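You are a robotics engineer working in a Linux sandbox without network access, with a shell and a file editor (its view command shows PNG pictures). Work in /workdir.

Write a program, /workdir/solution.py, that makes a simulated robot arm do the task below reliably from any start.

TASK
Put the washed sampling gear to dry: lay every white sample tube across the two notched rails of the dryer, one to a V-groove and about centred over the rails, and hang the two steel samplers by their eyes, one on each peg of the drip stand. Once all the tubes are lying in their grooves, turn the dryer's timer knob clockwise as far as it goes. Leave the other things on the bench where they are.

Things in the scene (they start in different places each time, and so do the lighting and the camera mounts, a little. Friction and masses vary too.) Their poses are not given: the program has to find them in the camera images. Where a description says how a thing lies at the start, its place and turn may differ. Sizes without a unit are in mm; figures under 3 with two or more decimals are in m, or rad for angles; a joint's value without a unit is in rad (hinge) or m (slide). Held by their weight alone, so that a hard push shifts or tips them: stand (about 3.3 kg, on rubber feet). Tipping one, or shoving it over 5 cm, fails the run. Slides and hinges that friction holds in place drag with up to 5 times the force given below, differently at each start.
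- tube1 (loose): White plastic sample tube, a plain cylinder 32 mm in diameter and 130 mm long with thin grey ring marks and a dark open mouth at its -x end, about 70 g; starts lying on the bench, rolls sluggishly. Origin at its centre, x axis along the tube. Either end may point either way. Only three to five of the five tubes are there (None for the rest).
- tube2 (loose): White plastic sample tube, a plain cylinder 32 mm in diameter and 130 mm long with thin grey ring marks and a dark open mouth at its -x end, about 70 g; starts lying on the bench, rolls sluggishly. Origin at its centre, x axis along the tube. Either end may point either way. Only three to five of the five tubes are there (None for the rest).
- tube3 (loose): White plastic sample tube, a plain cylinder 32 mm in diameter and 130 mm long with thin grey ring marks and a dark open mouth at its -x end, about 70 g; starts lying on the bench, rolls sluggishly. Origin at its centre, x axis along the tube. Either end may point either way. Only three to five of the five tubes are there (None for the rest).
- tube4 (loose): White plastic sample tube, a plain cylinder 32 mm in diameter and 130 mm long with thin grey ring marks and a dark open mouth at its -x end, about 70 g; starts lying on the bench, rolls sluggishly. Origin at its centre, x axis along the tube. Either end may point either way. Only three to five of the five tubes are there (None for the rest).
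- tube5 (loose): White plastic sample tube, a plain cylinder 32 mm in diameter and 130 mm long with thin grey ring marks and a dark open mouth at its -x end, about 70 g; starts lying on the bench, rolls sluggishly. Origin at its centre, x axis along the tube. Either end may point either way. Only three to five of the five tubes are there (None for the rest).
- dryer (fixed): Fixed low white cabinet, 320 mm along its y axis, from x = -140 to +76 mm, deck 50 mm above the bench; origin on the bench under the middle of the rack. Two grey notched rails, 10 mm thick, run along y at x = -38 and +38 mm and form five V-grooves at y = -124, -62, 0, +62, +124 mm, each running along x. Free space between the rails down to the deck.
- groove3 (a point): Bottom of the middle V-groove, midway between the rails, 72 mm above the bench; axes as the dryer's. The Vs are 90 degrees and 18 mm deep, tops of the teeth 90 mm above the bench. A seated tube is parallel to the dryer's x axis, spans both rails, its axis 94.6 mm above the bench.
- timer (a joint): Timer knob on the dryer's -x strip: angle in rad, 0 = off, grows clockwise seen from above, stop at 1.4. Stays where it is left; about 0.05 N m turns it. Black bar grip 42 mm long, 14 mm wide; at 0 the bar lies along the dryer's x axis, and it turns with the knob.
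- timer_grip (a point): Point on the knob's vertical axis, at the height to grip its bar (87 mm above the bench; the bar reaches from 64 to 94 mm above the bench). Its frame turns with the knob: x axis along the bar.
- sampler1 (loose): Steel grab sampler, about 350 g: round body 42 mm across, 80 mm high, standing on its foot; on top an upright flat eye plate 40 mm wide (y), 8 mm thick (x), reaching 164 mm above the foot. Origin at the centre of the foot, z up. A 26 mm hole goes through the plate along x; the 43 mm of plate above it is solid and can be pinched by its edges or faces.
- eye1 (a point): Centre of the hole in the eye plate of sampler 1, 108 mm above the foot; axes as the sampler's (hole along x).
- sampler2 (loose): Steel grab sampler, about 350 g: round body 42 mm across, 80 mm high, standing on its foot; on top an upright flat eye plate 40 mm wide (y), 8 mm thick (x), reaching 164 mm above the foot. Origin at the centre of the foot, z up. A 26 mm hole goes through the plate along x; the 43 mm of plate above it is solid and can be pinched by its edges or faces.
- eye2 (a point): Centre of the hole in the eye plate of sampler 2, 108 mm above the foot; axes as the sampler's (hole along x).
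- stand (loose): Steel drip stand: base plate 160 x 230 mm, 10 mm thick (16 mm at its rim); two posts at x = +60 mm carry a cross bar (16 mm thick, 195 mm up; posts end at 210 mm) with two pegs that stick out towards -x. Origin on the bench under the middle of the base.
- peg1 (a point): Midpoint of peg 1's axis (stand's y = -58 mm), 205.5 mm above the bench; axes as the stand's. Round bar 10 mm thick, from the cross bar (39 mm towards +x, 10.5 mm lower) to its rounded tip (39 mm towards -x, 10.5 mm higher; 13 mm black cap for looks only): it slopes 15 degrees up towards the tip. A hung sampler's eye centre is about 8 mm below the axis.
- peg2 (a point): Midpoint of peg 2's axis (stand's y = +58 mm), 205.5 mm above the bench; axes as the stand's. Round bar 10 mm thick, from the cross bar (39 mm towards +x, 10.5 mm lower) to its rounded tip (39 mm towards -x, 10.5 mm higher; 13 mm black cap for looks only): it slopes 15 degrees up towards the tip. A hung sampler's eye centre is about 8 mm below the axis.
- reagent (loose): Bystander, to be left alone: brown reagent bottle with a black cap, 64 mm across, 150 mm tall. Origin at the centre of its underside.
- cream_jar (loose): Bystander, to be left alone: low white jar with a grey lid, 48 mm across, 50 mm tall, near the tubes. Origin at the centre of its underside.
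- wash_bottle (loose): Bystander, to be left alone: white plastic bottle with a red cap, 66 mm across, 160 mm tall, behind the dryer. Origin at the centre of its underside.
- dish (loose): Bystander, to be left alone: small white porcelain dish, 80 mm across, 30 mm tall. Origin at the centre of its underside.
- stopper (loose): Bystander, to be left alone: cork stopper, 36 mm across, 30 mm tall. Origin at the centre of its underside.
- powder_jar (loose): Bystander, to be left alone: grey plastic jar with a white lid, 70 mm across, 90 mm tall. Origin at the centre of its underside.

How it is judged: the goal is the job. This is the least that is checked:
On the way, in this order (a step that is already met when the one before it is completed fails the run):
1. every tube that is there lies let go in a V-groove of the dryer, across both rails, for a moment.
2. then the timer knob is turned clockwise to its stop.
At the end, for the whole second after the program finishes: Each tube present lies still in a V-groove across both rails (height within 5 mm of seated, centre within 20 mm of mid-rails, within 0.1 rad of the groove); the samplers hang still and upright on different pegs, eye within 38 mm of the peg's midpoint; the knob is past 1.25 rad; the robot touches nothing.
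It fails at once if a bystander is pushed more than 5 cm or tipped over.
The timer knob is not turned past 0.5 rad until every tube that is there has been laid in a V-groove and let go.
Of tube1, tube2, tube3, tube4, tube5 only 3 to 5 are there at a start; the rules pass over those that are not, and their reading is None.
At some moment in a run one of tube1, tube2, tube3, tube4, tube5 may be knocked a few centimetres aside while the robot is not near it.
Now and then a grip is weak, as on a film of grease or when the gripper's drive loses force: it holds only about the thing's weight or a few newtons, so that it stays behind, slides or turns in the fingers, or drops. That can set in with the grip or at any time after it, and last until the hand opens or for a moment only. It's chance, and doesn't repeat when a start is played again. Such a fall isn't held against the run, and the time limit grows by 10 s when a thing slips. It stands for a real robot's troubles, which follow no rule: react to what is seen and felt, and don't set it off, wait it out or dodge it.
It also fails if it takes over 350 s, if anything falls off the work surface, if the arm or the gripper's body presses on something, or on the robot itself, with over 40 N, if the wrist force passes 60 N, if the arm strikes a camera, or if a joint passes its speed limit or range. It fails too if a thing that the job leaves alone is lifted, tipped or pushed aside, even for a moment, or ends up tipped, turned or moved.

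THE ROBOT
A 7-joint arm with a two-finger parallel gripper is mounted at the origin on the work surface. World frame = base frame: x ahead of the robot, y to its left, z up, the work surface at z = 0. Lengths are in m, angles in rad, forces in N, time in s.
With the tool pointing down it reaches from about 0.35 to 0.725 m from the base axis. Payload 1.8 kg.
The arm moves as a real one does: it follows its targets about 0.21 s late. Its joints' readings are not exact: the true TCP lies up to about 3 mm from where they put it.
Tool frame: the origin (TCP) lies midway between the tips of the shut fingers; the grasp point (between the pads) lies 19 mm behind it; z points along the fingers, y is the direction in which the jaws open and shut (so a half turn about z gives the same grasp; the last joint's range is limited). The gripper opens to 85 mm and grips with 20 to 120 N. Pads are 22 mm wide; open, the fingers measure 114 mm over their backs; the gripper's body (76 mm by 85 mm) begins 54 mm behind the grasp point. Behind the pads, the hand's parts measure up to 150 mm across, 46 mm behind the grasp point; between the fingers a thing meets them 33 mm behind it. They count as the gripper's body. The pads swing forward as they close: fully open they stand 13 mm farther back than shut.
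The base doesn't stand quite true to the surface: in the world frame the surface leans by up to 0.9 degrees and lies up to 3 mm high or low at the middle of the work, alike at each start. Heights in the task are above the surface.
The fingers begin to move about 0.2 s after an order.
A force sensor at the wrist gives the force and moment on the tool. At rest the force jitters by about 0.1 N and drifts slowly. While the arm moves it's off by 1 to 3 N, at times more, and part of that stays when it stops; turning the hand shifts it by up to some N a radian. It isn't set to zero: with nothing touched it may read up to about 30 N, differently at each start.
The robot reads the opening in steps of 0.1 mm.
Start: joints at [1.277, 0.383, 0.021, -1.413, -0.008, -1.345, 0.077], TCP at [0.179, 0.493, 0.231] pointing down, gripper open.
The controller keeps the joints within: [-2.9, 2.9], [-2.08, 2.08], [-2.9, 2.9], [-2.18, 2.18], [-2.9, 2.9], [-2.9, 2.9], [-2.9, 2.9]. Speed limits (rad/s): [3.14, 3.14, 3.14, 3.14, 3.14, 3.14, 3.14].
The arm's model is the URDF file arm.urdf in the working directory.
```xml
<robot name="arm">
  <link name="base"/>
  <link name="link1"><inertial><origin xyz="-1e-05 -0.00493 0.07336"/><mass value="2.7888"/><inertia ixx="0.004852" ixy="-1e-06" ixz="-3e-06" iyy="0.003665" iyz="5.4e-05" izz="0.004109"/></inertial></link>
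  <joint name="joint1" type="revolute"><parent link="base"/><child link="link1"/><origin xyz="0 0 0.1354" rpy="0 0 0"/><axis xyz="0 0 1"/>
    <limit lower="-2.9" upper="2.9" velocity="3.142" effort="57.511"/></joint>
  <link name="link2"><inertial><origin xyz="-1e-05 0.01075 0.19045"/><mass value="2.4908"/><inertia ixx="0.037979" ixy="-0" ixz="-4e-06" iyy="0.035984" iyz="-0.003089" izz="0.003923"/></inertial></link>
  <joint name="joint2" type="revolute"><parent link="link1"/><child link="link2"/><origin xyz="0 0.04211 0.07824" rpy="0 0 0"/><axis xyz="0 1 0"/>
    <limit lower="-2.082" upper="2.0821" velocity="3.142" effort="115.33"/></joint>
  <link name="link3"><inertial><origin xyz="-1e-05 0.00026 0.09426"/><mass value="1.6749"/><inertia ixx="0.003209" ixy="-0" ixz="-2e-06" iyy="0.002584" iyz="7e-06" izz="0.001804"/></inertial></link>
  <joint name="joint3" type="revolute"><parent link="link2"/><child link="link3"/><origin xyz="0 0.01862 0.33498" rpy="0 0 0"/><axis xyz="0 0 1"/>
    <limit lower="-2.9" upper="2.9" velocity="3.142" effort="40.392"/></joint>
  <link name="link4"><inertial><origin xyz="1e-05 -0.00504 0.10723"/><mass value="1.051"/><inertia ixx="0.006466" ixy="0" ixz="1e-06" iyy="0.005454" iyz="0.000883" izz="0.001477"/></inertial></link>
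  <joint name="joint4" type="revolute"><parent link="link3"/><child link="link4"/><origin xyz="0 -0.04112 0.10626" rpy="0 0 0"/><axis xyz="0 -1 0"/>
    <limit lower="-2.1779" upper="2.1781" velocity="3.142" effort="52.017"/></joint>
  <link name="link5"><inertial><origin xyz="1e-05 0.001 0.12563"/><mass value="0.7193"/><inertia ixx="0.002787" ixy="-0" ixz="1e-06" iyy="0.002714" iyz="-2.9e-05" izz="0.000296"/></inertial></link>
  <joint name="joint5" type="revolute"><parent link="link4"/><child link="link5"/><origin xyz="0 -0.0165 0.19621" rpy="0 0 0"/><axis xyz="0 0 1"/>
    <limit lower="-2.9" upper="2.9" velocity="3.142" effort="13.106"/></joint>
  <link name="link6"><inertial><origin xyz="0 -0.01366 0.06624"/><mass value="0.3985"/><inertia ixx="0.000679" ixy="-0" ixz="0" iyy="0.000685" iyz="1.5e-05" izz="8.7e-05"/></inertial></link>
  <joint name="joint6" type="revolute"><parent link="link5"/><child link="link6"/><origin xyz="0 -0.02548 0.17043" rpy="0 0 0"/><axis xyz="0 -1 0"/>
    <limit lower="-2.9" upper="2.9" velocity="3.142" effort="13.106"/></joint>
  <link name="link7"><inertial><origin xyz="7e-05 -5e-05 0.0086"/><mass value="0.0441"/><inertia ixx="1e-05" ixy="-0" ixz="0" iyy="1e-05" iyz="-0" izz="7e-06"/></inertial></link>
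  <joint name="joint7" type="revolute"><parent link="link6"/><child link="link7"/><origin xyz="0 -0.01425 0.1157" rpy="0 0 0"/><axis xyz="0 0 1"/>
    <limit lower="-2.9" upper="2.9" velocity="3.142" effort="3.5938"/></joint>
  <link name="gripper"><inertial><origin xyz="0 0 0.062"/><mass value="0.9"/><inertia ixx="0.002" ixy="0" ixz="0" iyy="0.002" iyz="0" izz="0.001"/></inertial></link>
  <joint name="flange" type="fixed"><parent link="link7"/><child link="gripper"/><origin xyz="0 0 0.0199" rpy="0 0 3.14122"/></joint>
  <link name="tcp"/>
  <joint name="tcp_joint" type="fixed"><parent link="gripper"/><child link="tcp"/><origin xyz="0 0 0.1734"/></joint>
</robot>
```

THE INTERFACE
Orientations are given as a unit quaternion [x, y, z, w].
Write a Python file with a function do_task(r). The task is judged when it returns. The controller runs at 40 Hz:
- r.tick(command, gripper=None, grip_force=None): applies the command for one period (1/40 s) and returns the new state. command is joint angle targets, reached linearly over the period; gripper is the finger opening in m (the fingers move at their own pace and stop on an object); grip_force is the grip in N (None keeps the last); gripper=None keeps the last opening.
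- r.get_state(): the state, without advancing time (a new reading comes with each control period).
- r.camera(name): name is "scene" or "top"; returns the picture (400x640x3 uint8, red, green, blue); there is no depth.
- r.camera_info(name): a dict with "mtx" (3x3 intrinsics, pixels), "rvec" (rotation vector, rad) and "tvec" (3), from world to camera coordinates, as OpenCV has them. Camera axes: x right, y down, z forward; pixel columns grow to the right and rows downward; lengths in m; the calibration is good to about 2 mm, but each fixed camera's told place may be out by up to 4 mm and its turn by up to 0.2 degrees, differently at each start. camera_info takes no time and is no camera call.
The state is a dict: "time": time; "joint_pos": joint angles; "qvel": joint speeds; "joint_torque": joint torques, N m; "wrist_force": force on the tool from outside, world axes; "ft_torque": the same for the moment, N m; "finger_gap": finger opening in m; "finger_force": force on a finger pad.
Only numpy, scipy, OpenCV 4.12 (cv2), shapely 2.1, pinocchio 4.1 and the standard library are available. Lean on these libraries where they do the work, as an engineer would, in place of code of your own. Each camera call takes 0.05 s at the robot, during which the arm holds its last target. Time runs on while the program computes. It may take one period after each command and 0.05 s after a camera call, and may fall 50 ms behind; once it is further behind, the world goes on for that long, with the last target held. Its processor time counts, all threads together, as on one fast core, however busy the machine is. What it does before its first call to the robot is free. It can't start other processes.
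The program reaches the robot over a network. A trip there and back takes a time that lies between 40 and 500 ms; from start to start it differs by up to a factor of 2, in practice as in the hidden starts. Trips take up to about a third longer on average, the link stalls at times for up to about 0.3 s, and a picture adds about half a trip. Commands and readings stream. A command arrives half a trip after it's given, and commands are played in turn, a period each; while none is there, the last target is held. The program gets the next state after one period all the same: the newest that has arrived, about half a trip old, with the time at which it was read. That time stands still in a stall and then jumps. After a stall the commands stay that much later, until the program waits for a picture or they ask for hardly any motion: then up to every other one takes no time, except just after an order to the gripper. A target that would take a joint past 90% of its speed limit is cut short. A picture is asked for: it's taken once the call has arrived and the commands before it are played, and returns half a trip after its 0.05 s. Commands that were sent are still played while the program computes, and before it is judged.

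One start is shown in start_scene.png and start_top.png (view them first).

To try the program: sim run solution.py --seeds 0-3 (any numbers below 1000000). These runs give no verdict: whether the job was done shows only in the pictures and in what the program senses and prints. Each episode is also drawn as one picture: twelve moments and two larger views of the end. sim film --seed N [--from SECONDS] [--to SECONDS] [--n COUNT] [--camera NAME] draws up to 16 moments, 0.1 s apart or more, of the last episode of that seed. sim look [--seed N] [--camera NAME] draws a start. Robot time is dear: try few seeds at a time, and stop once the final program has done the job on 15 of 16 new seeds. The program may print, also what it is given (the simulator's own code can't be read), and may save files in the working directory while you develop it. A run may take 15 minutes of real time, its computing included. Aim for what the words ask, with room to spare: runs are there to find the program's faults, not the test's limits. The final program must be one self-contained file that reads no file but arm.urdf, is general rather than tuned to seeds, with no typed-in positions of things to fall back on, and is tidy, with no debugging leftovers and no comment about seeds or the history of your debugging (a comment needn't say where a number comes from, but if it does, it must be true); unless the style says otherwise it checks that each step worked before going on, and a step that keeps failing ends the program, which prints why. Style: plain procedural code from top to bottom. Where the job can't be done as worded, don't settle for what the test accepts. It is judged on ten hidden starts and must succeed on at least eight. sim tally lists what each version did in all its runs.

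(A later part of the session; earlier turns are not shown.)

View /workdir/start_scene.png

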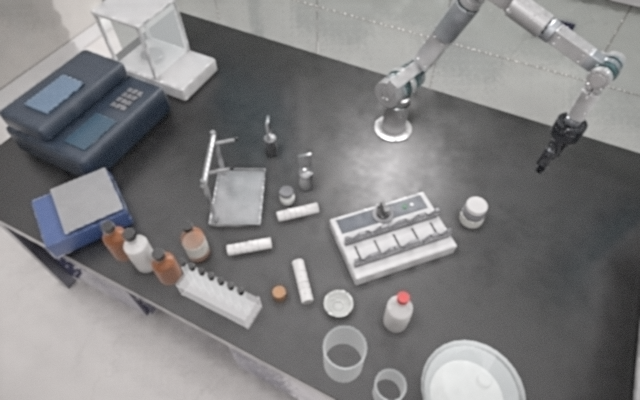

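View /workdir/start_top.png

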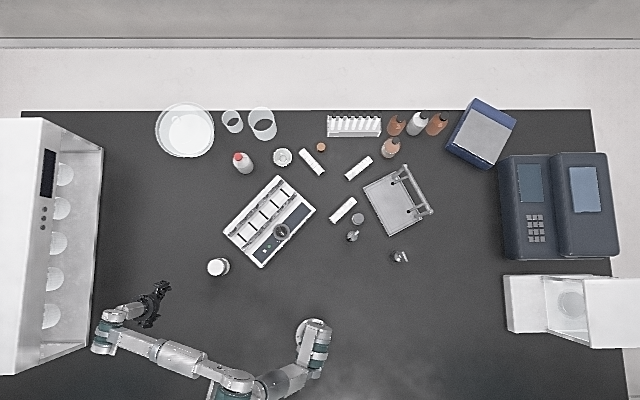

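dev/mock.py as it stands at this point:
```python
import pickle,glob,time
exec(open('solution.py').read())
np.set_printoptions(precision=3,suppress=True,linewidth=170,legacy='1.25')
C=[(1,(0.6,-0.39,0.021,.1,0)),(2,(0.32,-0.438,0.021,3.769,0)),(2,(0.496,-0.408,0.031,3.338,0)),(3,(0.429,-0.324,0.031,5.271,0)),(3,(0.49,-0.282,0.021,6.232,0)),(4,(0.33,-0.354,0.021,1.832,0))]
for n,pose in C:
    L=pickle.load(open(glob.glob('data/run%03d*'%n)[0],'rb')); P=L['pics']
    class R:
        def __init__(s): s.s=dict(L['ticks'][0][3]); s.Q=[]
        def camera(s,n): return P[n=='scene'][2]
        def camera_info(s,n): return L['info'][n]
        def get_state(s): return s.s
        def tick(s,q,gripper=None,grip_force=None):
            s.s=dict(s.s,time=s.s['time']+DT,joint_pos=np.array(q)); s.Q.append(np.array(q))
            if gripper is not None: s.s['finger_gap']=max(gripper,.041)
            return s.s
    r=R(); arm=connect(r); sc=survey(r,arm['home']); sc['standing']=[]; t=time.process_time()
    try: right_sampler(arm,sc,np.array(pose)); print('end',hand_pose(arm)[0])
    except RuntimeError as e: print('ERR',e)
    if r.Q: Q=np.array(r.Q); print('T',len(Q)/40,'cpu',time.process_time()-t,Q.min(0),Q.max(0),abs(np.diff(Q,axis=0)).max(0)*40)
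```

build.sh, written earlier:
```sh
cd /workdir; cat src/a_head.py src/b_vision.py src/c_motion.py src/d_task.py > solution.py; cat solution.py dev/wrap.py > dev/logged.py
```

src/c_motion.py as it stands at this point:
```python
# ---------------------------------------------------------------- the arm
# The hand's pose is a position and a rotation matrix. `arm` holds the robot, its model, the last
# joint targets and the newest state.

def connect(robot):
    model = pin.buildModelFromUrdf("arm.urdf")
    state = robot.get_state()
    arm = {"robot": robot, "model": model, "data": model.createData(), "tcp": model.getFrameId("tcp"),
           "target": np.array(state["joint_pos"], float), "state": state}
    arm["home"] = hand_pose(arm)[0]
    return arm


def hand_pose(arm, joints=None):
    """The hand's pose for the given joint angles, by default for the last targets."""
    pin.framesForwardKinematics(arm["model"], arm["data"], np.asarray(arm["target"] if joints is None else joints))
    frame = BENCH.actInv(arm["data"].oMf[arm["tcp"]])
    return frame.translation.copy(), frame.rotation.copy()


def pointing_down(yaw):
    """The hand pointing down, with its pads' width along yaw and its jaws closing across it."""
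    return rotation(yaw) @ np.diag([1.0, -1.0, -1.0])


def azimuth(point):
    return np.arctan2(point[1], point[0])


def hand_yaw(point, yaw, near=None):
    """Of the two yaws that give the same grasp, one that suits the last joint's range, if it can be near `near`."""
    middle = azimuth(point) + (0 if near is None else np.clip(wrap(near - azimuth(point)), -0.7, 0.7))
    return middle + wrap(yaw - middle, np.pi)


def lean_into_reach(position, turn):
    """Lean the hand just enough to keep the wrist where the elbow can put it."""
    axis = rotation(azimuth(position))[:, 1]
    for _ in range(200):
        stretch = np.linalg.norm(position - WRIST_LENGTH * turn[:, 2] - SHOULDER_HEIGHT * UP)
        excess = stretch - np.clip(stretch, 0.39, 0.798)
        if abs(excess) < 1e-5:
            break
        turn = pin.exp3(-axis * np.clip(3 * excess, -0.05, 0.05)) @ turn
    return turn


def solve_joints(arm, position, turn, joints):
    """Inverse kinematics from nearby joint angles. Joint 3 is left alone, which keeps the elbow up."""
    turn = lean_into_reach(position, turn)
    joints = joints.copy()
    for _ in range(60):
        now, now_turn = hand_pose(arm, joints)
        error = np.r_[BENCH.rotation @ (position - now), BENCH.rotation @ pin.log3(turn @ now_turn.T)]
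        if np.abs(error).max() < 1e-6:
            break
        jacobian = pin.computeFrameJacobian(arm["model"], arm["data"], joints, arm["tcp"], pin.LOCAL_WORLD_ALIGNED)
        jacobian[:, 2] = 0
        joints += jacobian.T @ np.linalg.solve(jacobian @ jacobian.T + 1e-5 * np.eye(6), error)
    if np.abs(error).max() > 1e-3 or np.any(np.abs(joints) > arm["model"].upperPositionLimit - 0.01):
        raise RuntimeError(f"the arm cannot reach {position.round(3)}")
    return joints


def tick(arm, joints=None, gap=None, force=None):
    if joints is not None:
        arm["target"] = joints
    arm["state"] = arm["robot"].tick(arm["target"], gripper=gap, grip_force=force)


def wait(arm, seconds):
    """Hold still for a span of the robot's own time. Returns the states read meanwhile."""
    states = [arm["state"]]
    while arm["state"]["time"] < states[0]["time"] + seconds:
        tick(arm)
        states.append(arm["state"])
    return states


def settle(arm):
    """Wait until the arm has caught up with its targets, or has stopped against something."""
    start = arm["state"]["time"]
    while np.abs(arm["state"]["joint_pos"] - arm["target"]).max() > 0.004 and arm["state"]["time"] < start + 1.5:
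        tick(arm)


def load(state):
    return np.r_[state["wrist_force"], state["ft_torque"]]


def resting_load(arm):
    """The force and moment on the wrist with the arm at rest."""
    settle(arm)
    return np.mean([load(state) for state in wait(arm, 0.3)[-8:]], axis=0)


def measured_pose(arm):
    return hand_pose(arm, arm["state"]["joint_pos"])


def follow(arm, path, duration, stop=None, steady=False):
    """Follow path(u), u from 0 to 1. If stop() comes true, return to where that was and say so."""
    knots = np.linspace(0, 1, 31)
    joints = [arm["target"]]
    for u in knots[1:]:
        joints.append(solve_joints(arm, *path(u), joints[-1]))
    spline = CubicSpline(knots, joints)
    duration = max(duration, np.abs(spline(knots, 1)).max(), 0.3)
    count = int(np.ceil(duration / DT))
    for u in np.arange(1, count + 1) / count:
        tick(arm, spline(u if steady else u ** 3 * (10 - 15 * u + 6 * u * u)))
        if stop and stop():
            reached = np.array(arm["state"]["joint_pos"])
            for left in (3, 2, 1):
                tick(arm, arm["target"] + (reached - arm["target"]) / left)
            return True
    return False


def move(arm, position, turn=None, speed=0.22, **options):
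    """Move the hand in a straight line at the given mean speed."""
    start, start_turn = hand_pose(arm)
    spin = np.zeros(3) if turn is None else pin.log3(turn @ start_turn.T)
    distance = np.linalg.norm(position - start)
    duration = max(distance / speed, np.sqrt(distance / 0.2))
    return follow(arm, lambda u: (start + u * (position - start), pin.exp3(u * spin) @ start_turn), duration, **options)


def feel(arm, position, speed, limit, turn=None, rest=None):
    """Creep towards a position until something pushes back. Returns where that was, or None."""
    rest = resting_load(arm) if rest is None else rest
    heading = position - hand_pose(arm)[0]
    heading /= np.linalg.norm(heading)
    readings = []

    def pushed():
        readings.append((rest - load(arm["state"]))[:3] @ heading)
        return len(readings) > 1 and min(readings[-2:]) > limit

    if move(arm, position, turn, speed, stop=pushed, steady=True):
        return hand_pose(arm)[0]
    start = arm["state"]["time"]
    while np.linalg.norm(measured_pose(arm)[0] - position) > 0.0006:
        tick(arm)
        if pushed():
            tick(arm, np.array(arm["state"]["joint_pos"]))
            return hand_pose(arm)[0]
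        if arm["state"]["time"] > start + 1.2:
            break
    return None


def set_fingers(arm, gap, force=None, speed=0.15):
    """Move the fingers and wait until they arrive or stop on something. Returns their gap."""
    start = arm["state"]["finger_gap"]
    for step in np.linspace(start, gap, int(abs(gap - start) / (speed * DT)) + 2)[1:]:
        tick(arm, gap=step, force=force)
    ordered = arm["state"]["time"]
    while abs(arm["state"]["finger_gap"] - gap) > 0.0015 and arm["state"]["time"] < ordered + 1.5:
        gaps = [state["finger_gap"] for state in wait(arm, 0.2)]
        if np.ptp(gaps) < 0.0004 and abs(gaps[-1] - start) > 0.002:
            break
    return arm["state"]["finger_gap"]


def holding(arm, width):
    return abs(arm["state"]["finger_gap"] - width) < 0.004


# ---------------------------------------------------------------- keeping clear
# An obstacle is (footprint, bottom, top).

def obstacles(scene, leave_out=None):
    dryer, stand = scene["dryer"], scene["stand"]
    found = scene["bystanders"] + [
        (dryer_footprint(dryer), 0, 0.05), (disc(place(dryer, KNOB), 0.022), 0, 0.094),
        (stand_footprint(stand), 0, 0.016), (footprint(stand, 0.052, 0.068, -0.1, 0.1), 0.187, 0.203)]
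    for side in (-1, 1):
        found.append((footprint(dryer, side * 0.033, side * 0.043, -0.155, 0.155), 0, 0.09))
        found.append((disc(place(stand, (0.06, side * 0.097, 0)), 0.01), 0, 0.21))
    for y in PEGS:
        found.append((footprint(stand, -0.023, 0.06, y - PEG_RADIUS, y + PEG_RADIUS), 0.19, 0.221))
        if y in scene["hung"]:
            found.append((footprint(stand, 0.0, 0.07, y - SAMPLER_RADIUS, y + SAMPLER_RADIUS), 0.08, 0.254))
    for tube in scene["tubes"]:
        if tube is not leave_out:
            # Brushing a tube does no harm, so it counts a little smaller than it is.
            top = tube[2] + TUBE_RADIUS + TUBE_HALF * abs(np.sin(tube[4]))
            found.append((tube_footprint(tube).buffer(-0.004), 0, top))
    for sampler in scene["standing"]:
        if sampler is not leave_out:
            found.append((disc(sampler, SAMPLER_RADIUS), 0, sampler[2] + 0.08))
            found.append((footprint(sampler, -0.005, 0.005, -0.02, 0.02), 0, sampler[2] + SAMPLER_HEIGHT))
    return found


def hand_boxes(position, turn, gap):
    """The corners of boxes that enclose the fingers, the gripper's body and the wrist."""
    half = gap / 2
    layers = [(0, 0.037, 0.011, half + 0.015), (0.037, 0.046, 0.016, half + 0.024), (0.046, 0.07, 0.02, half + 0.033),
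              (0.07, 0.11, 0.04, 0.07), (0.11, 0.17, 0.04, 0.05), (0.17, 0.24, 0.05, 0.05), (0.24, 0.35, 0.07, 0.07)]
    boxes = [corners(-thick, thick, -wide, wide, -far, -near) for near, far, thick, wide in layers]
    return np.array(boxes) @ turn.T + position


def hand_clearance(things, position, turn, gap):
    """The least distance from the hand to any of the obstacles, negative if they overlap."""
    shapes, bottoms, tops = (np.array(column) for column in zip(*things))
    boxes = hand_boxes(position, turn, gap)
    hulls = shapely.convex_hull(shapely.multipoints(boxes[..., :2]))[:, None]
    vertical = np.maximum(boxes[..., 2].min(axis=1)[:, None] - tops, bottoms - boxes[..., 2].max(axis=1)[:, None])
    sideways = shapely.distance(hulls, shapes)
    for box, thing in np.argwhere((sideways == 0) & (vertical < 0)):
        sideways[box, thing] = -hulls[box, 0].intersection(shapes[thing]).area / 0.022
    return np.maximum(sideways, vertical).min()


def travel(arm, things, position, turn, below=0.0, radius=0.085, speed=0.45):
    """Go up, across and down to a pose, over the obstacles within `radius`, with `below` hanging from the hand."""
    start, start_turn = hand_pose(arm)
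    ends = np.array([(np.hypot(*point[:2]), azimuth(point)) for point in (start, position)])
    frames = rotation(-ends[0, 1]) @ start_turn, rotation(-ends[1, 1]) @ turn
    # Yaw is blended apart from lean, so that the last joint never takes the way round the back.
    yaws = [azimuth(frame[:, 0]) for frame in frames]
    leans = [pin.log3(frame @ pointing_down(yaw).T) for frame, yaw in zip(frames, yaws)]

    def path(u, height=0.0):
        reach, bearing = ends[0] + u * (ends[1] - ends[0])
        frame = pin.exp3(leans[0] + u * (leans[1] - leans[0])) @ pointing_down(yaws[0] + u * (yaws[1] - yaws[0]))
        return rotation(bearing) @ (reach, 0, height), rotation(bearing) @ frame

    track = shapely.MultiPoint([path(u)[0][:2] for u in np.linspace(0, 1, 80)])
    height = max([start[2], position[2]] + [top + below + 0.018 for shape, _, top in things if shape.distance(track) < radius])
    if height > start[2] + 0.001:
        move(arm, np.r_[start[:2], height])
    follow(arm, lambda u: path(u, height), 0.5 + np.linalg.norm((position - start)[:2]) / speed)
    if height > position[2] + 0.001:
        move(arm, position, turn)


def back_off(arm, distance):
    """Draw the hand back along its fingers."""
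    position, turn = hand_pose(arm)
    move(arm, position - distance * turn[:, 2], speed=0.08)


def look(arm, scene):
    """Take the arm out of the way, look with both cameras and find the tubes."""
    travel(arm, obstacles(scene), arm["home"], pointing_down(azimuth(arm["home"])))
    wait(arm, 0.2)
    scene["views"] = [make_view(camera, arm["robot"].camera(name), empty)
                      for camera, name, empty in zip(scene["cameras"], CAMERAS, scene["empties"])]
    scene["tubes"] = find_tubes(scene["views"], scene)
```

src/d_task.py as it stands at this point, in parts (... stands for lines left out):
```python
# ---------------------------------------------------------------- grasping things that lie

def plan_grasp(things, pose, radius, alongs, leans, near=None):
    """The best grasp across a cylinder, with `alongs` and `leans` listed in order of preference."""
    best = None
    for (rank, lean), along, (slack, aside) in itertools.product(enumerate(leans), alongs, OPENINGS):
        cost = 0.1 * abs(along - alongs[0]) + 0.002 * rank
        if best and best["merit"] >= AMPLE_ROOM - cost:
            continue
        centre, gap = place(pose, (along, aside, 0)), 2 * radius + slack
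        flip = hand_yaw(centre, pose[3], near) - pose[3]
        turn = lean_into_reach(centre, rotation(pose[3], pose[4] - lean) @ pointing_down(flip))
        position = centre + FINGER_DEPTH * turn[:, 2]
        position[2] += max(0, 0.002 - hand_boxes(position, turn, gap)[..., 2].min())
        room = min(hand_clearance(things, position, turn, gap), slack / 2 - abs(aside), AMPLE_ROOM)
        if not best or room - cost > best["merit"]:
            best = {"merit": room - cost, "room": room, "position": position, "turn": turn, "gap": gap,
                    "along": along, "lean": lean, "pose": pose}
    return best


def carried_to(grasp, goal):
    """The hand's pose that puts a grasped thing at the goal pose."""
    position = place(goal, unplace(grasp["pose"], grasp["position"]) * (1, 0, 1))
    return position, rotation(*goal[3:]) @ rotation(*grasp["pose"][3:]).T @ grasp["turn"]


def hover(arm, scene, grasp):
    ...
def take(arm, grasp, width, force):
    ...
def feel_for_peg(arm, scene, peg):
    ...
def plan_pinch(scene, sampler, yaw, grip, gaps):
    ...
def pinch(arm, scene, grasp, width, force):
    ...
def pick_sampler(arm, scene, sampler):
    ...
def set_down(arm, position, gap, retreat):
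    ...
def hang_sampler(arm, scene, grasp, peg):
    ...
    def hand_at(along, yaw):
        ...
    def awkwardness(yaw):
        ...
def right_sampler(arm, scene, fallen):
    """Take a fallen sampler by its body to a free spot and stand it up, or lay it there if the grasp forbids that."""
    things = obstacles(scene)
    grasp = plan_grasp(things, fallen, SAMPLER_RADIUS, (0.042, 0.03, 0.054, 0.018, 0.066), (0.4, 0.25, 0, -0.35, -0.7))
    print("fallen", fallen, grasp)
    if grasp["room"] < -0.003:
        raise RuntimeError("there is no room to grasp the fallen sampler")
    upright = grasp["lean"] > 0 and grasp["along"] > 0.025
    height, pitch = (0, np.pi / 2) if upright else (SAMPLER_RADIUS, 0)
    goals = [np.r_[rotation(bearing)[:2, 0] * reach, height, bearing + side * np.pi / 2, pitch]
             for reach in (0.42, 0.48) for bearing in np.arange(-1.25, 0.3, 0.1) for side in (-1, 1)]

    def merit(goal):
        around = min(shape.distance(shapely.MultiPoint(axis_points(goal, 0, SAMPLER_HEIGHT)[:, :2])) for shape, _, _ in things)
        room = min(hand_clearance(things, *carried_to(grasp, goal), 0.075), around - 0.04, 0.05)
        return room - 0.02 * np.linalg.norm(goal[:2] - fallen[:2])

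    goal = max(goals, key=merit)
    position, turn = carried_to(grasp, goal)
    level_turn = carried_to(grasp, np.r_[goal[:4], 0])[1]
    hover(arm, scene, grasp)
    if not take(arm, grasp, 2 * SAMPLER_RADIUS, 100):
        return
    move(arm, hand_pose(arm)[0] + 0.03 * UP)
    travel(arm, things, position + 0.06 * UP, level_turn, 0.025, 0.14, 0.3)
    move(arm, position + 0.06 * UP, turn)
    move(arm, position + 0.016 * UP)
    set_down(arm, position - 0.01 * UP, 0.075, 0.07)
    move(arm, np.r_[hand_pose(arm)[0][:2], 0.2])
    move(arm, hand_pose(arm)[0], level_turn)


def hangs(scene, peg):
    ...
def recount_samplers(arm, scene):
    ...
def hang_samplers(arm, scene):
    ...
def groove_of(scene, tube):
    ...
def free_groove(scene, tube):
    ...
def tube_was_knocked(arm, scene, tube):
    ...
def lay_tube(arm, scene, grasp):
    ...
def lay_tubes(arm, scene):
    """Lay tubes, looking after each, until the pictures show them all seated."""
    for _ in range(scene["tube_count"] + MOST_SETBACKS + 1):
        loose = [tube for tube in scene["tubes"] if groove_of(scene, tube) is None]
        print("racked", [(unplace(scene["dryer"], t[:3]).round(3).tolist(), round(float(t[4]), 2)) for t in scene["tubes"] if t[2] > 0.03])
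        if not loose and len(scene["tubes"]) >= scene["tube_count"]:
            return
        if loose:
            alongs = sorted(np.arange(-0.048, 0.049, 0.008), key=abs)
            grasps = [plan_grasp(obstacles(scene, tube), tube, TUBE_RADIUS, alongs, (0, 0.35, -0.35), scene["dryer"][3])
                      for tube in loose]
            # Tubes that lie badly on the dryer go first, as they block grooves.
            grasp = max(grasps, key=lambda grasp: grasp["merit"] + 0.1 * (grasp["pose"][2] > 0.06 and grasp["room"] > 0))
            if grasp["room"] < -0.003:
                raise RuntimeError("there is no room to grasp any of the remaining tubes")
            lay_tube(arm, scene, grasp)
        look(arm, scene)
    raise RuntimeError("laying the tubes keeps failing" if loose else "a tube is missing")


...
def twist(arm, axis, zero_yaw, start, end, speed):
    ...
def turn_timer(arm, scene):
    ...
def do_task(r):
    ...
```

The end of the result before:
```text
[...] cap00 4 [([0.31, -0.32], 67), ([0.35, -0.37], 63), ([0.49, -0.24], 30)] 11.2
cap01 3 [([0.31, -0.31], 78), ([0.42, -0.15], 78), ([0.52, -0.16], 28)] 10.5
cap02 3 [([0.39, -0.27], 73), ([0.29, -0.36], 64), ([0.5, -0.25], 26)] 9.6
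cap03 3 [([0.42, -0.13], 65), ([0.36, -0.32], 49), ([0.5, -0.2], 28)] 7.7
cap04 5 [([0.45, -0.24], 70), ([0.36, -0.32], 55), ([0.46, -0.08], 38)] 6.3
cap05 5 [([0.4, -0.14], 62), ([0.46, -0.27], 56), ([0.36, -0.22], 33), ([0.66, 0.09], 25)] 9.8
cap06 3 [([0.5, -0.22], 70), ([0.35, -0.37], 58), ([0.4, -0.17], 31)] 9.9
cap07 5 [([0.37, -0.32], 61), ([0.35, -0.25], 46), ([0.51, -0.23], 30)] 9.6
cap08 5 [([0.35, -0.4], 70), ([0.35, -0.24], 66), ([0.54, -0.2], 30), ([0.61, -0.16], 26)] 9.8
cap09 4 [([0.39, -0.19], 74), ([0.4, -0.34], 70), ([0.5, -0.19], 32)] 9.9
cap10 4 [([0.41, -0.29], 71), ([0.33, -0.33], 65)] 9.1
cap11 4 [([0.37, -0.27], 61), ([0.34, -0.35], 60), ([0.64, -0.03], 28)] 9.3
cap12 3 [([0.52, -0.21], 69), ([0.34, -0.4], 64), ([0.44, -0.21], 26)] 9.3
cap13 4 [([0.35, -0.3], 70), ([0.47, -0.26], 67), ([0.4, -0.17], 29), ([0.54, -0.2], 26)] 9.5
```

```bash
cd /workdir; python3 - <<'E'
s=open('src/c_motion.py').read()
s=s.replace('''def tick(arm,''','''def is_comfortable(arm, position, turn):
    """Whether the arm can take a pose with its wrist well bent, away from where it would have to flip."""
    joints = arm["home_joints"].copy()
    joints[0] = azimuth(position)
    joints[6] = wrap(azimuth(position) - azimuth(turn[:, 0]))
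    try:
        joints = solve_joints(arm, position, turn, joints)
    except RuntimeError:
        return False
    return joints[5] < -0.3 and abs(joints[4]) < 1.2 and abs(joints[6]) < 2.75


def tick(arm,''')
s=s.replace('''    arm["home"] = hand_pose(arm)[0]''','''    arm["home"], arm["home_joints"] = hand_pose(arm)[0], arm["target"]''')
s=s.replace('''        (stand_footprint(stand), 0, 0.016), (footprint''','''        (stand_footprint(stand), 0, 0.01), (stand_footprint(stand).boundary.buffer(0.004), 0, 0.016),
        (footprint''')
s=s.replace("(0.17, 0.24, 0.05, 0.05)","(0.17, 0.24, 0.045, 0.045)")
s=s.replace('''raise RuntimeError(f"the arm cannot reach {position.round(3)}")''','''raise RuntimeError(f"the arm cannot reach {position.round(3)}" + str((joints, error)))''')
open('src/c_motion.py','w').write(s)
s=open('src/d_task.py').read()
i=s.index("def plan_grasp"); j=s.index("def carried_to")
s=s[:i]+'''def plan_grasp(arm, things, pose, radius, alongs, leans, near=None):
    """The best grasp across a cylinder. Places along it and leans along it are listed in order of preference."""
    best = {"merit": -1.0, "room": -1.0, "pose": pose}
    for roll, (rank, lean), along in itertools.product((0, 0.2, -0.2), enumerate(leans), alongs):
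        cost = 0.1 * abs(along - alongs[0]) + 0.002 * rank + 0.03 * abs(roll)
        if best["merit"] >= AMPLE_ROOM - cost:
            continue
        centre = place(pose, (along, 0, 0))
        flip = hand_yaw(centre, pose[3], near) - pose[3]
        turn = lean_into_reach(centre, pin.rpy.rpyToMatrix(roll, lean - pose[4], pose[3]) @ pointing_down(flip))
        for slack, aside in OPENINGS:
            play, gap = min(slack / 2 - abs(aside), AMPLE_ROOM), 2 * radius + slack
            if best["merit"] >= play - cost:
                continue
            position = centre + aside * turn[:, 1] + FINGER_DEPTH * turn[:, 2]
            position[2] += max(0, pose[2] - radius + 0.002 - hand_boxes(position, turn, gap)[..., 2].min())
            room = min(hand_clearance(things, position, turn, gap), play)
            if room - cost > best["merit"] and is_comfortable(arm, position, turn):
                best = {"merit": room - cost, "room": room, "position": position, "turn": turn, "gap": gap,
                        "along": along, "lean": lean, "pose": pose}
    return best


'''+s[j:]
s=s.replace("plan_grasp(things,","plan_grasp(arm, things,").replace("plan_grasp(obstacles","plan_grasp(arm, obstacles")
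s=s.replace('''    position = place(goal, unplace(grasp["pose"], grasp["position"]) * (1, 0, 1))
    return position, rotation(*goal[3:]) @ rotation(*grasp["pose"][3:]).T @ grasp["turn"]''','''    jaws = grasp["turn"][:, 1]
    centred = grasp["position"] - (grasp["position"] - grasp["pose"][:3]) @ jaws * jaws
    return place(goal, unplace(grasp["pose"], centred)), rotation(*goal[3:]) @ rotation(*grasp["pose"][3:]).T @ grasp["turn"]''')
s=s.replace("    goal = max(goals, key=merit)\n","    goal = max((goal for goal in goals if is_comfortable(arm, *carried_to(grasp, goal))), key=merit)\n")
open('src/d_task.py','w').write(s)
E
sh dev/build.sh; sed -i 's/\.041)/.041)/' dev/mock.py; OMP_NUM_THREADS=1 python3 dev/mock.py | grep -v "^    "
```

```text
fallen [ 0.6   -0.39   0.021  0.1    0.   ] {'merit': 0.005599999999999999, 'room': 0.012, 'position': array([ 0.618, -0.388,  0.012]), 'turn': array([[ 0.995,  0.1  ,  0.   ],
took 0.041 0.0
end [ 0.23  -0.352  0.2  ]
T 19.15 cpu 0.6386018820000006 [-0.933  0.143  0.026 -2.037 -0.019 -1.85  -0.609] [ 1.28   1.044  0.026 -0.317 -0.    -0.625  1.627] [1.25  0.539 0.    1.453 0.015 1.088 1.26 ]
fallen [ 0.32  -0.438  0.021  3.769  0.   ] {'merit': 0.012, 'room': 0.012, 'position': array([ 0.289, -0.461,  0.013]), 'turn': array([[-0.746, -0.587,  0.315],
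took 0.041 0.0
end [ 0.19  -0.444  0.2  ]
T 21.725 cpu 0.6433456839999998 [-1.646  0.317  0.026 -1.787 -0.445 -1.784 -2.584] [ 1.28   0.98   0.026 -1.203  0.939 -0.962  1.315] [1.745 0.674 0.    0.585 1.671 0.899 1.721]
fallen [ 0.496 -0.408  0.031  3.338  0.   ] {'merit': -0.002215148986857019, 'room': 0.0029848510131429817, 'position': array([ 0.466, -0.41 ,  0.022]), 'turn': array([[ 0.981,  0.195,  0.   ],
took 0.041 0.0
end [ 0.316 -0.278  0.2  ]
T 16.8 cpu 1.3523492329999982 [-0.681  0.143  0.026 -2.035 -0.016 -1.566 -1.559] [ 1.28   0.782  0.026 -0.966  0.001 -0.626  0.072] [1.4   0.735 0.    1.086 0.018 0.992 1.125]
fallen [ 0.429 -0.324  0.031  5.271  0.   ] {'merit': -0.00562623029763638, 'room': 0.002773769702363621, 'position': array([ 0.44 , -0.342,  0.023]), 'turn': array([[ 0.498, -0.848,  0.182],
took 0.041 0.0
end [ 0.247 -0.34   0.2  ]
T 17.0 cpu 1.8465898910000007 [-0.702  0.17   0.026 -2.078 -0.546 -1.385  0.072] [ 1.28   0.534  0.026 -1.385 -0.001 -0.377  2.291] [1.374 0.462 0.    0.612 0.424 0.957 1.808]
fallen [ 0.49  -0.282  0.021  6.232  0.   ] {'merit': 0.0076, 'room': 0.01, 'position': array([ 0.552, -0.285,  0.013]), 'turn': array([[ 0.92 , -0.051, -0.389],
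took 0.041 0.0
end [ 0.199 -0.374  0.2  ]
T 21.85 cpu 0.8242584060000056 [-1.606  0.189  0.026 -1.931 -0.431 -2.165 -2.662] [ 1.28   1.087  0.026 -0.326  0.903 -0.969  0.072] [1.258 0.683 0.    1.561 1.538 1.211 1.72 ]
fallen [ 0.33  -0.354  0.021  1.832  0.   ] {'merit': 0.008799999999999999, 'room': 0.012, 'position': array([ 0.323, -0.327,  0.012]), 'turn': array([[ 0.25 , -0.966,  0.064],
took 0.041 0.0
end [ 0.233 -0.355  0.2  ]
T 18.525 cpu 1.052198536000006 [-1.535  0.1    0.026 -2.151 -0.435 -1.856  0.072] [ 1.28   1.052  0.026 -1.417  0.949 -0.399  2.052] [1.518 0.749 0.    0.555 1.395 0.989 1.824]
```

```bash
cd /workdir; time sim run dev/logged.py --seeds 5-8
```

```text
seed 5: ran (128.13 s, 14.28 s of it while the program computed)
  peaks (forces smoothed over 0.04 s; joint_speed as a share of its limit): {'wrist_N': 6.6, 'joint_speed': 0.61}
  printed:
    14.9 peg shift -0.0007444250827183588 0.00018394338425390538
    21.8 pinch 0.0070799999999999995 59.81975018978119 0.006 0.04
    28.7 pinch 0.038821999999999995 79.65744495391846 0.006 0.066
    29.8 weight 3.604130531942431
    39.5 seat [-0.0001 -0.0004 -0.0074] 80.69339632987976
    48.4 pinch 0.0070799999999999995 59.382712841033936 0.006 0.04
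    55.5 pinch 0.038821999999999995 79.65075016021729 0.006 0.066
    56.8 weight 3.0278741722984615
    66.4 seat [-0.0004 -0.0007 -0.0075] 80.61630606651306
    73.5 hangs 0.058 [0.051  0.058  0.0815] [np.float32(21.07013), np.float32(19.874247)]
    73.5 hangs -0.058 [ 0.051  -0.058   0.0815] [np.float32(22.184166), np.float32(20.541672)]
    73.5 refit []
    73.5 stand moved [-0.0003 -0.0003  0.     -0.0008  0.    ]
    73.5 racked []
    73.5 tube [ 0.4489 -0.0126  0.016   0.8146  0.    ] {'room': 0.012, 'gap': 0.06, 'along': np.float64(0.0), 'lean': 0} 0.0
    76.6 knock area 0.0
    80.3 took 0.030562 40.61296999454498
    86.8 touch None 40.19582211971283
    92.2 racked [([-0.0, 0.001, 0.095], 0.0)]
    92.2 tube [ 0.5456 -0.04    0.016   0.8388  0.    ] {'room': 0.012, 'gap': 0.06, 'along': np.float64(0.0), 'lean': 0} -0.062
    95.3 knock area 0.0
    99.2 took 0.030562 40.65485179424286
    105.0 touch None 40.34264802932739
    110.1 racked [([0.002, -0.061, 0.096], -0.03), ([-0.001, 0.0, 0.096], 0.01)]
    112.5 racked [([0.001, -0.061, 0.096], -0.03), ([-0.001, 0.001, 0.095], 0.01)]
    114.8 racked [([0.002, -0.061, 0.096], -0.03), ([-0.0, 0.001, 0.095], 0.0)]
    117.2 racked [([0.002, -0.062, 0.098], -0.01), ([-0.0, 0.001, 0.095], -0.0)]
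    119.2 racked [([0.001, -0.061, 0.096], -0.05), ([-0.001, 0.0, 0.096], 0.01)]
    121.7 racked [([0.002, -0.062, 0.097], -0.01), ([-0.001, 0.001, 0.095], -0.0)]
    124.2 racked [([0.001, -0.061, 0.096], -0.03), ([-0.001, 0.0, 0.096], 0.01)]
    126.7 stopped: a tube is missing
    data/run005_33764.pkl
seed 6: ran (200.62 s, 6.17 s of it while the program computed)
  peaks (forces smoothed over 0.04 s; joint_speed as a share of its limit): {'wrist_N': 11.06, 'joint_speed': 0.59}
  printed:
    16.0 peg shift -0.0008961528177330822 9.402205466341879e-05
    23.6 pinch 0.0070799999999999995 59.53411281108856 0.006 0.04
    31.2 pinch 0.038821999999999995 79.58550810813904 0.006 0.066
    32.5 weight 4.173027891123635
    42.1 seat [-0.     -0.0004 -0.0077] 80.71612000465393
    51.5 pinch 0.0070799999999999995 59.34308409690857 0.006 0.04
    58.6 pinch 0.038821999999999995 79.18204307556152 0.006 0.066
    59.8 weight 4.606936121865205
    70.0 seat [-0.0002 -0.0006 -0.0083] 80.32174944877625
    76.7 hangs 0.058 [0.051  0.058  0.0815] [np.float32(26.249033), np.float32(19.326233)]
    76.7 hangs -0.058 [ 0.051  -0.058   0.0815] [np.float32(27.01672), np.float32(18.371054)]
    76.7 refit []
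    76.7 stand moved [-0.0003  0.0007  0.      0.0004  0.    ]
    76.7 racked []
    76.7 tube [0.3672 0.1278 0.016  0.3429 0.    ] {'room': 0.012, 'gap': 0.06, 'along': np.float64(0.0), 'lean': 0} 0.124
    79.4 knock area 0.0
    83.4 took 0.031506 10.666629821062088
    89.5 touch [ 0.0004 -0.      0.0076] 44.16130721569061
    94.0 racked [([-0.005, 0.118, 0.112], 0.52)]
    94.0 tube [0.4431 0.3397 0.112  0.5194 0.5166] {'room': 0.012, 'gap': 0.06, 'along': np.float64(0.016), 'lean': 0} 0.124
    96.2 knock area 0.0
    100.0 took 0.018054 2.6622426509857178
    100.0 the fingers did not close on the thing
    104.3 racked [([0.003, 0.122, 0.103], 0.05)]
    104.3 tube [ 0.6141 -0.0708  0.016   1.9575  0.    ] {'room': 0.012, 'gap': 0.06, 'along': np.float64(0.0), 'lean': 0} 0.062
    107.8 knock area 0.0
    111.4 took 0.030562 40.69486141204834
    118.4 touch None 40.43812036514282
    123.1 racked [([-0.0, 0.063, 0.093], -0.01), ([0.003, 0.122, 0.103], 0.04)]
    123.1 tube [ 0.4073 -0.1977  0.016   2.21    0.    ] {'room': 0.012, 'gap': 0.06, 'along': np.float64(0.0), 'lean': 0} 0.0
    126.5 knock area 0.0
    130.1 took 0.030562 40.37077009677887
    137.9 touch None 43.7662410736084
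    142.7 racked [([0.001, -0.0, 0.097], -0.1), ([-0.0, 0.062, 0.093], 0.01), ([0.003, 0.122, 0.102], 0.05)]
    142.7 tube [ 0.643  -0.2205  0.016   0.8112  0.    ] {'room': 0.012, 'gap': 0.06, 'along': np.float64(0.0), 'lean': 0} -0.062
    146.6 knock area 0.0
    150.1 took 0.030562 40.699079632759094
    157.2 touch None 40.457468032836914
    162.0 racked [([-0.002, -0.062, 0.098], 0.1), ([0.001, -0.0, 0.098], -0.11), ([-0.0, 0.062, 0.093], 0.01), ([0.003, 0.122, 0.103], 0.05)]
    162.0 tube [ 0.5204 -0.157   0.016   2.3619  0.    ] {'room': 0.012, 'gap': 0.06, 'along': np.float64(0.008), 'lean': 0} -0.124
    165.4 knock area 0.0
    169.1 took 0.030562 40.546998381614685
    177.5 touch None 40.21077275276184
    182.2 racked [([-0.002, -0.124, 0.095], 0.02), ([-0.002, -0.062, 0.1], 0.06), ([0.0, -0.0, 0.097], -0.11), ([0.0, 0.062, 0.093], 0.01), ([0.002, 0.122, 0.102], 0.05)]
    188.6 knob 0.013805999999999999 [-0.0002  0.0003  0.0001]
    193.3 knob 1.4382753140875604 0.013451999999999999 1.0157839857998316 0.2117823954570655 [-0.0004  0.0019  0.    ]
    199.1 racked [([-0.002, -0.124, 0.095], 0.02), ([-0.002, -0.062, 0.099], 0.09), ([0.001, -0.0, 0.098], -0.12), ([0.0, 0.063, 0.093], 0.01), ([0.003, 0.122, 0.103], 0.05)]
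    199.1 hangs -0.058 [ 0.051  -0.058   0.0815] [np.float32(26.99328), np.float32(18.544062)]
    199.1 hangs 0.058 [0.051  0.058  0.0815] [np.float32(26.374392), np.float32(19.346231)]
    199.1 done: the samplers hang, the tubes lie in their grooves and the timer is at its stop
    data/run008_46065.pkl
seed 7: ran (147.99 s, 5.32 s of it while the program computed)
  peaks (forces smoothed over 0.04 s; joint_speed as a share of its limit): {'wrist_N': 7.39, 'joint_speed': 0.59}
  printed:
    16.4 peg shift 0.0012683250571014627 1.890337387846705e-05
    22.9 pinch 0.0070799999999999995 59.503013491630554 0.006 0.04
    29.8 pinch 0.038821999999999995 79.66196537017822 0.006 0.066
    31.0 weight 3.0840824373426035
    40.6 seat [ 0.0002 -0.0005 -0.0072] 80.50597071647644
    48.6 pinch 0.0070799999999999995 59.423983097076416 0.006 0.04
    55.6 pinch 0.038821999999999995 79.84873652458191 0.006 0.066
    56.9 weight 4.4239008149516295
    66.3 seat [ 0.0006 -0.0011 -0.0073] 80.94436883926392
    72.6 hangs -0.058 [ 0.051  -0.058   0.0815] [np.float32(22.605057), np.float32(16.145288)]
    72.6 hangs 0.058 [0.051  0.058  0.0815] [np.float32(23.260033), np.float32(4.406289)]
    72.6 refit []
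    72.6 stand moved [ 0.0004 -0.0006  0.      0.0015  0.    ]
    72.6 racked []
    72.6 tube [0.5558 0.1085 0.016  1.0875 0.    ] {'room': 0.012, 'gap': 0.06, 'along': np.float64(0.0), 'lean': 0} 0.0
    75.7 knock area 0.0
    79.4 took 0.030562 40.29302716255188
    85.1 touch None 39.9588006734848
    89.5 racked [([-0.003, -0.001, 0.097], -0.0)]
    89.5 tube [ 0.5169 -0.1835  0.016   2.5108  0.    ] {'room': 0.012, 'gap': 0.06, 'along': np.float64(0.0), 'lean': 0} -0.062
    93.0 knock area 0.0
    96.7 took 0.030562 40.611265897750854
    104.8 touch None 40.307459235191345
    109.1 racked [([-0.002, -0.062, 0.095], -0.03), ([-0.002, -0.001, 0.097], 0.02)]
    109.1 tube [ 0.3773 -0.2491  0.016   2.3376  0.    ] {'room': 0.012, 'gap': 0.06, 'along': np.float64(-0.016), 'lean': 0} -0.124
    112.7 knock area 0.0
    116.3 took 0.030562 40.51103711128235
    125.6 touch None 40.10010302066803
    130.4 racked [([-0.003, -0.123, 0.092], -0.03), ([-0.002, -0.062, 0.095], -0.06), ([-0.003, -0.001, 0.097], -0.01)]
    136.3 knob 0.013451999999999999 [ 0.0014 -0.0014  0.0003]
    141.0 knob 1.413303370821076 0.013333999999999999 0.41056904255078863 0.08957747527894233 [0.0013 0.0015 0.0002]
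    146.5 racked [([-0.003, -0.123, 0.093], -0.01), ([-0.001, -0.062, 0.094], -0.02), ([-0.002, -0.001, 0.097], -0.01)]
    146.5 hangs -0.058 [ 0.051  -0.058   0.0815] [np.float32(22.561655), np.float32(16.329685)]
    146.5 hangs 0.058 [0.051  0.058  0.0815] [np.float32(23.111725), np.float32(4.4624696)]
    146.5 done: the samplers hang, the tubes lie in their grooves and the timer is at its stop
    data/run006_21892.pkl
seed 8: ran (166.5 s, 7.66 s of it while the program computed)
  peaks (forces smoothed over 0.04 s; joint_speed as a share of its limit): {'wrist_N': 6.97, 'joint_speed': 0.59}
  printed:
    15.0 peg shift 0.00021319487512502398 0.000163885635283266
    22.6 pinch 0.0070799999999999995 58.85046422481537 0.006 0.04
    29.5 pinch 0.038821999999999995 79.63302612304688 0.006 0.066
    30.6 weight 3.8335213812580764
    42.0 seat [ 0.0002 -0.0007 -0.0082] 80.69378614425659
    51.0 pinch 0.0070799999999999995 59.41736340522766 0.006 0.04
    57.9 pinch 0.038821999999999995 79.38598036766052 0.006 0.066
    59.0 weight 3.900282864070707
    68.5 seat [ 0.0003 -0.0006 -0.0078] 80.74283123016357
    74.5 hangs 0.058 [0.051  0.058  0.0815] [np.float32(23.745232), np.float32(12.646692)]
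    74.5 hangs -0.058 [ 0.051  -0.058   0.0815] [np.float32(23.52101), np.float32(18.723198)]
    74.5 refit []
    74.5 stand moved [ 0.0004 -0.0006  0.      0.0015  0.    ]
    74.5 racked []
    75.3 tube [ 0.4246 -0.0538  0.016   1.5634  0.    ] {'room': 0.012, 'gap': 0.06, 'along': np.float64(0.0), 'lean': 0} 0.062
    78.3 knock area 0.0
    82.0 took 0.030562 40.380427837371826
    88.0 touch None 39.9365508556366
    92.1 racked [([0.006, 0.062, 0.098], 0.0)]
    92.8 tube [ 0.7009 -0.0337  0.016   1.667   0.    ] {'room': np.float64(-0.001356733721669004), 'gap': 0.044, 'along': np.float64(0.008), 'lean': 0} 0.0
    96.2 knock area 0.0
    99.5 took 0.030562 39.69523251056671
    107.0 touch None 39.62127327919006
    111.8 racked [([0.003, 0.001, 0.096], 0.01), ([0.006, 0.062, 0.098], -0.0)]
    112.0 tube [0.6113 0.0021 0.016  2.2282 0.    ] {'room': np.float64(0.005580631361196786), 'gap': 0.052000000000000005, 'along': np.float64(-0.048), 'lean': 0} -0.062
    115.3 knock area 0.0
    118.9 took 0.030444 41.31341636180878
    127.0 touch None 41.00851356983185
    131.5 racked [([-0.007, -0.061, 0.093], -0.06), ([0.006, 0.0, 0.098], -0.04), ([0.006, 0.062, 0.098], 0.01)]
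    131.5 tube [0.6224 0.0481 0.016  2.2383 0.    ] {'room': 0.012, 'gap': 0.06, 'along': np.float64(0.0), 'lean': 0} -0.124
    134.9 knock area 0.0
    138.5 took 0.030562 40.488091707229614
    144.7 touch None 40.22842526435852
    149.4 racked [([0.003, -0.123, 0.098], -0.01), ([-0.008, -0.061, 0.094], -0.03), ([0.006, 0.0, 0.098], -0.04), ([0.006, 0.062, 0.098], 0.0)]
    155.1 knob 0.014513999999999999 [-0.0015  0.0017 -0.0002]
    159.8 knob 1.4322407970348614 0.013451999999999999 0.9413481283424118 0.09995927266778436 [-0.0018  0.0029 -0.0002]
    165.0 racked [([0.002, -0.123, 0.099], 0.01), ([-0.008, -0.062, 0.096], 0.03), ([0.003, 0.0, 0.096], -0.03), ([0.006, 0.062, 0.098], -0.0)]
    165.0 hangs -0.058 [ 0.051  -0.058   0.0815] [np.float32(23.68329), np.float32(18.434189)]
    165.1 hangs 0.058 [0.051  0.058  0.0815] [np.float32(23.68905), np.float32(12.292668)]
    165.1 done: the samplers hang, the tubes lie in their grooves and the timer is at its stop
    data/run007_35644.pkl
seed 5 drawn, picture: /workdir/pics/film_24_5.png
seed 6 drawn, picture: /workdir/pics/film_24_6.png
seed 7 drawn, picture: /workdir/pics/film_24_7.png
seed 8 drawn, picture: /workdir/pics/film_24_8.png
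4 run

real	10m27.613s
user	0m0.039s
sys	0m0.017s
```

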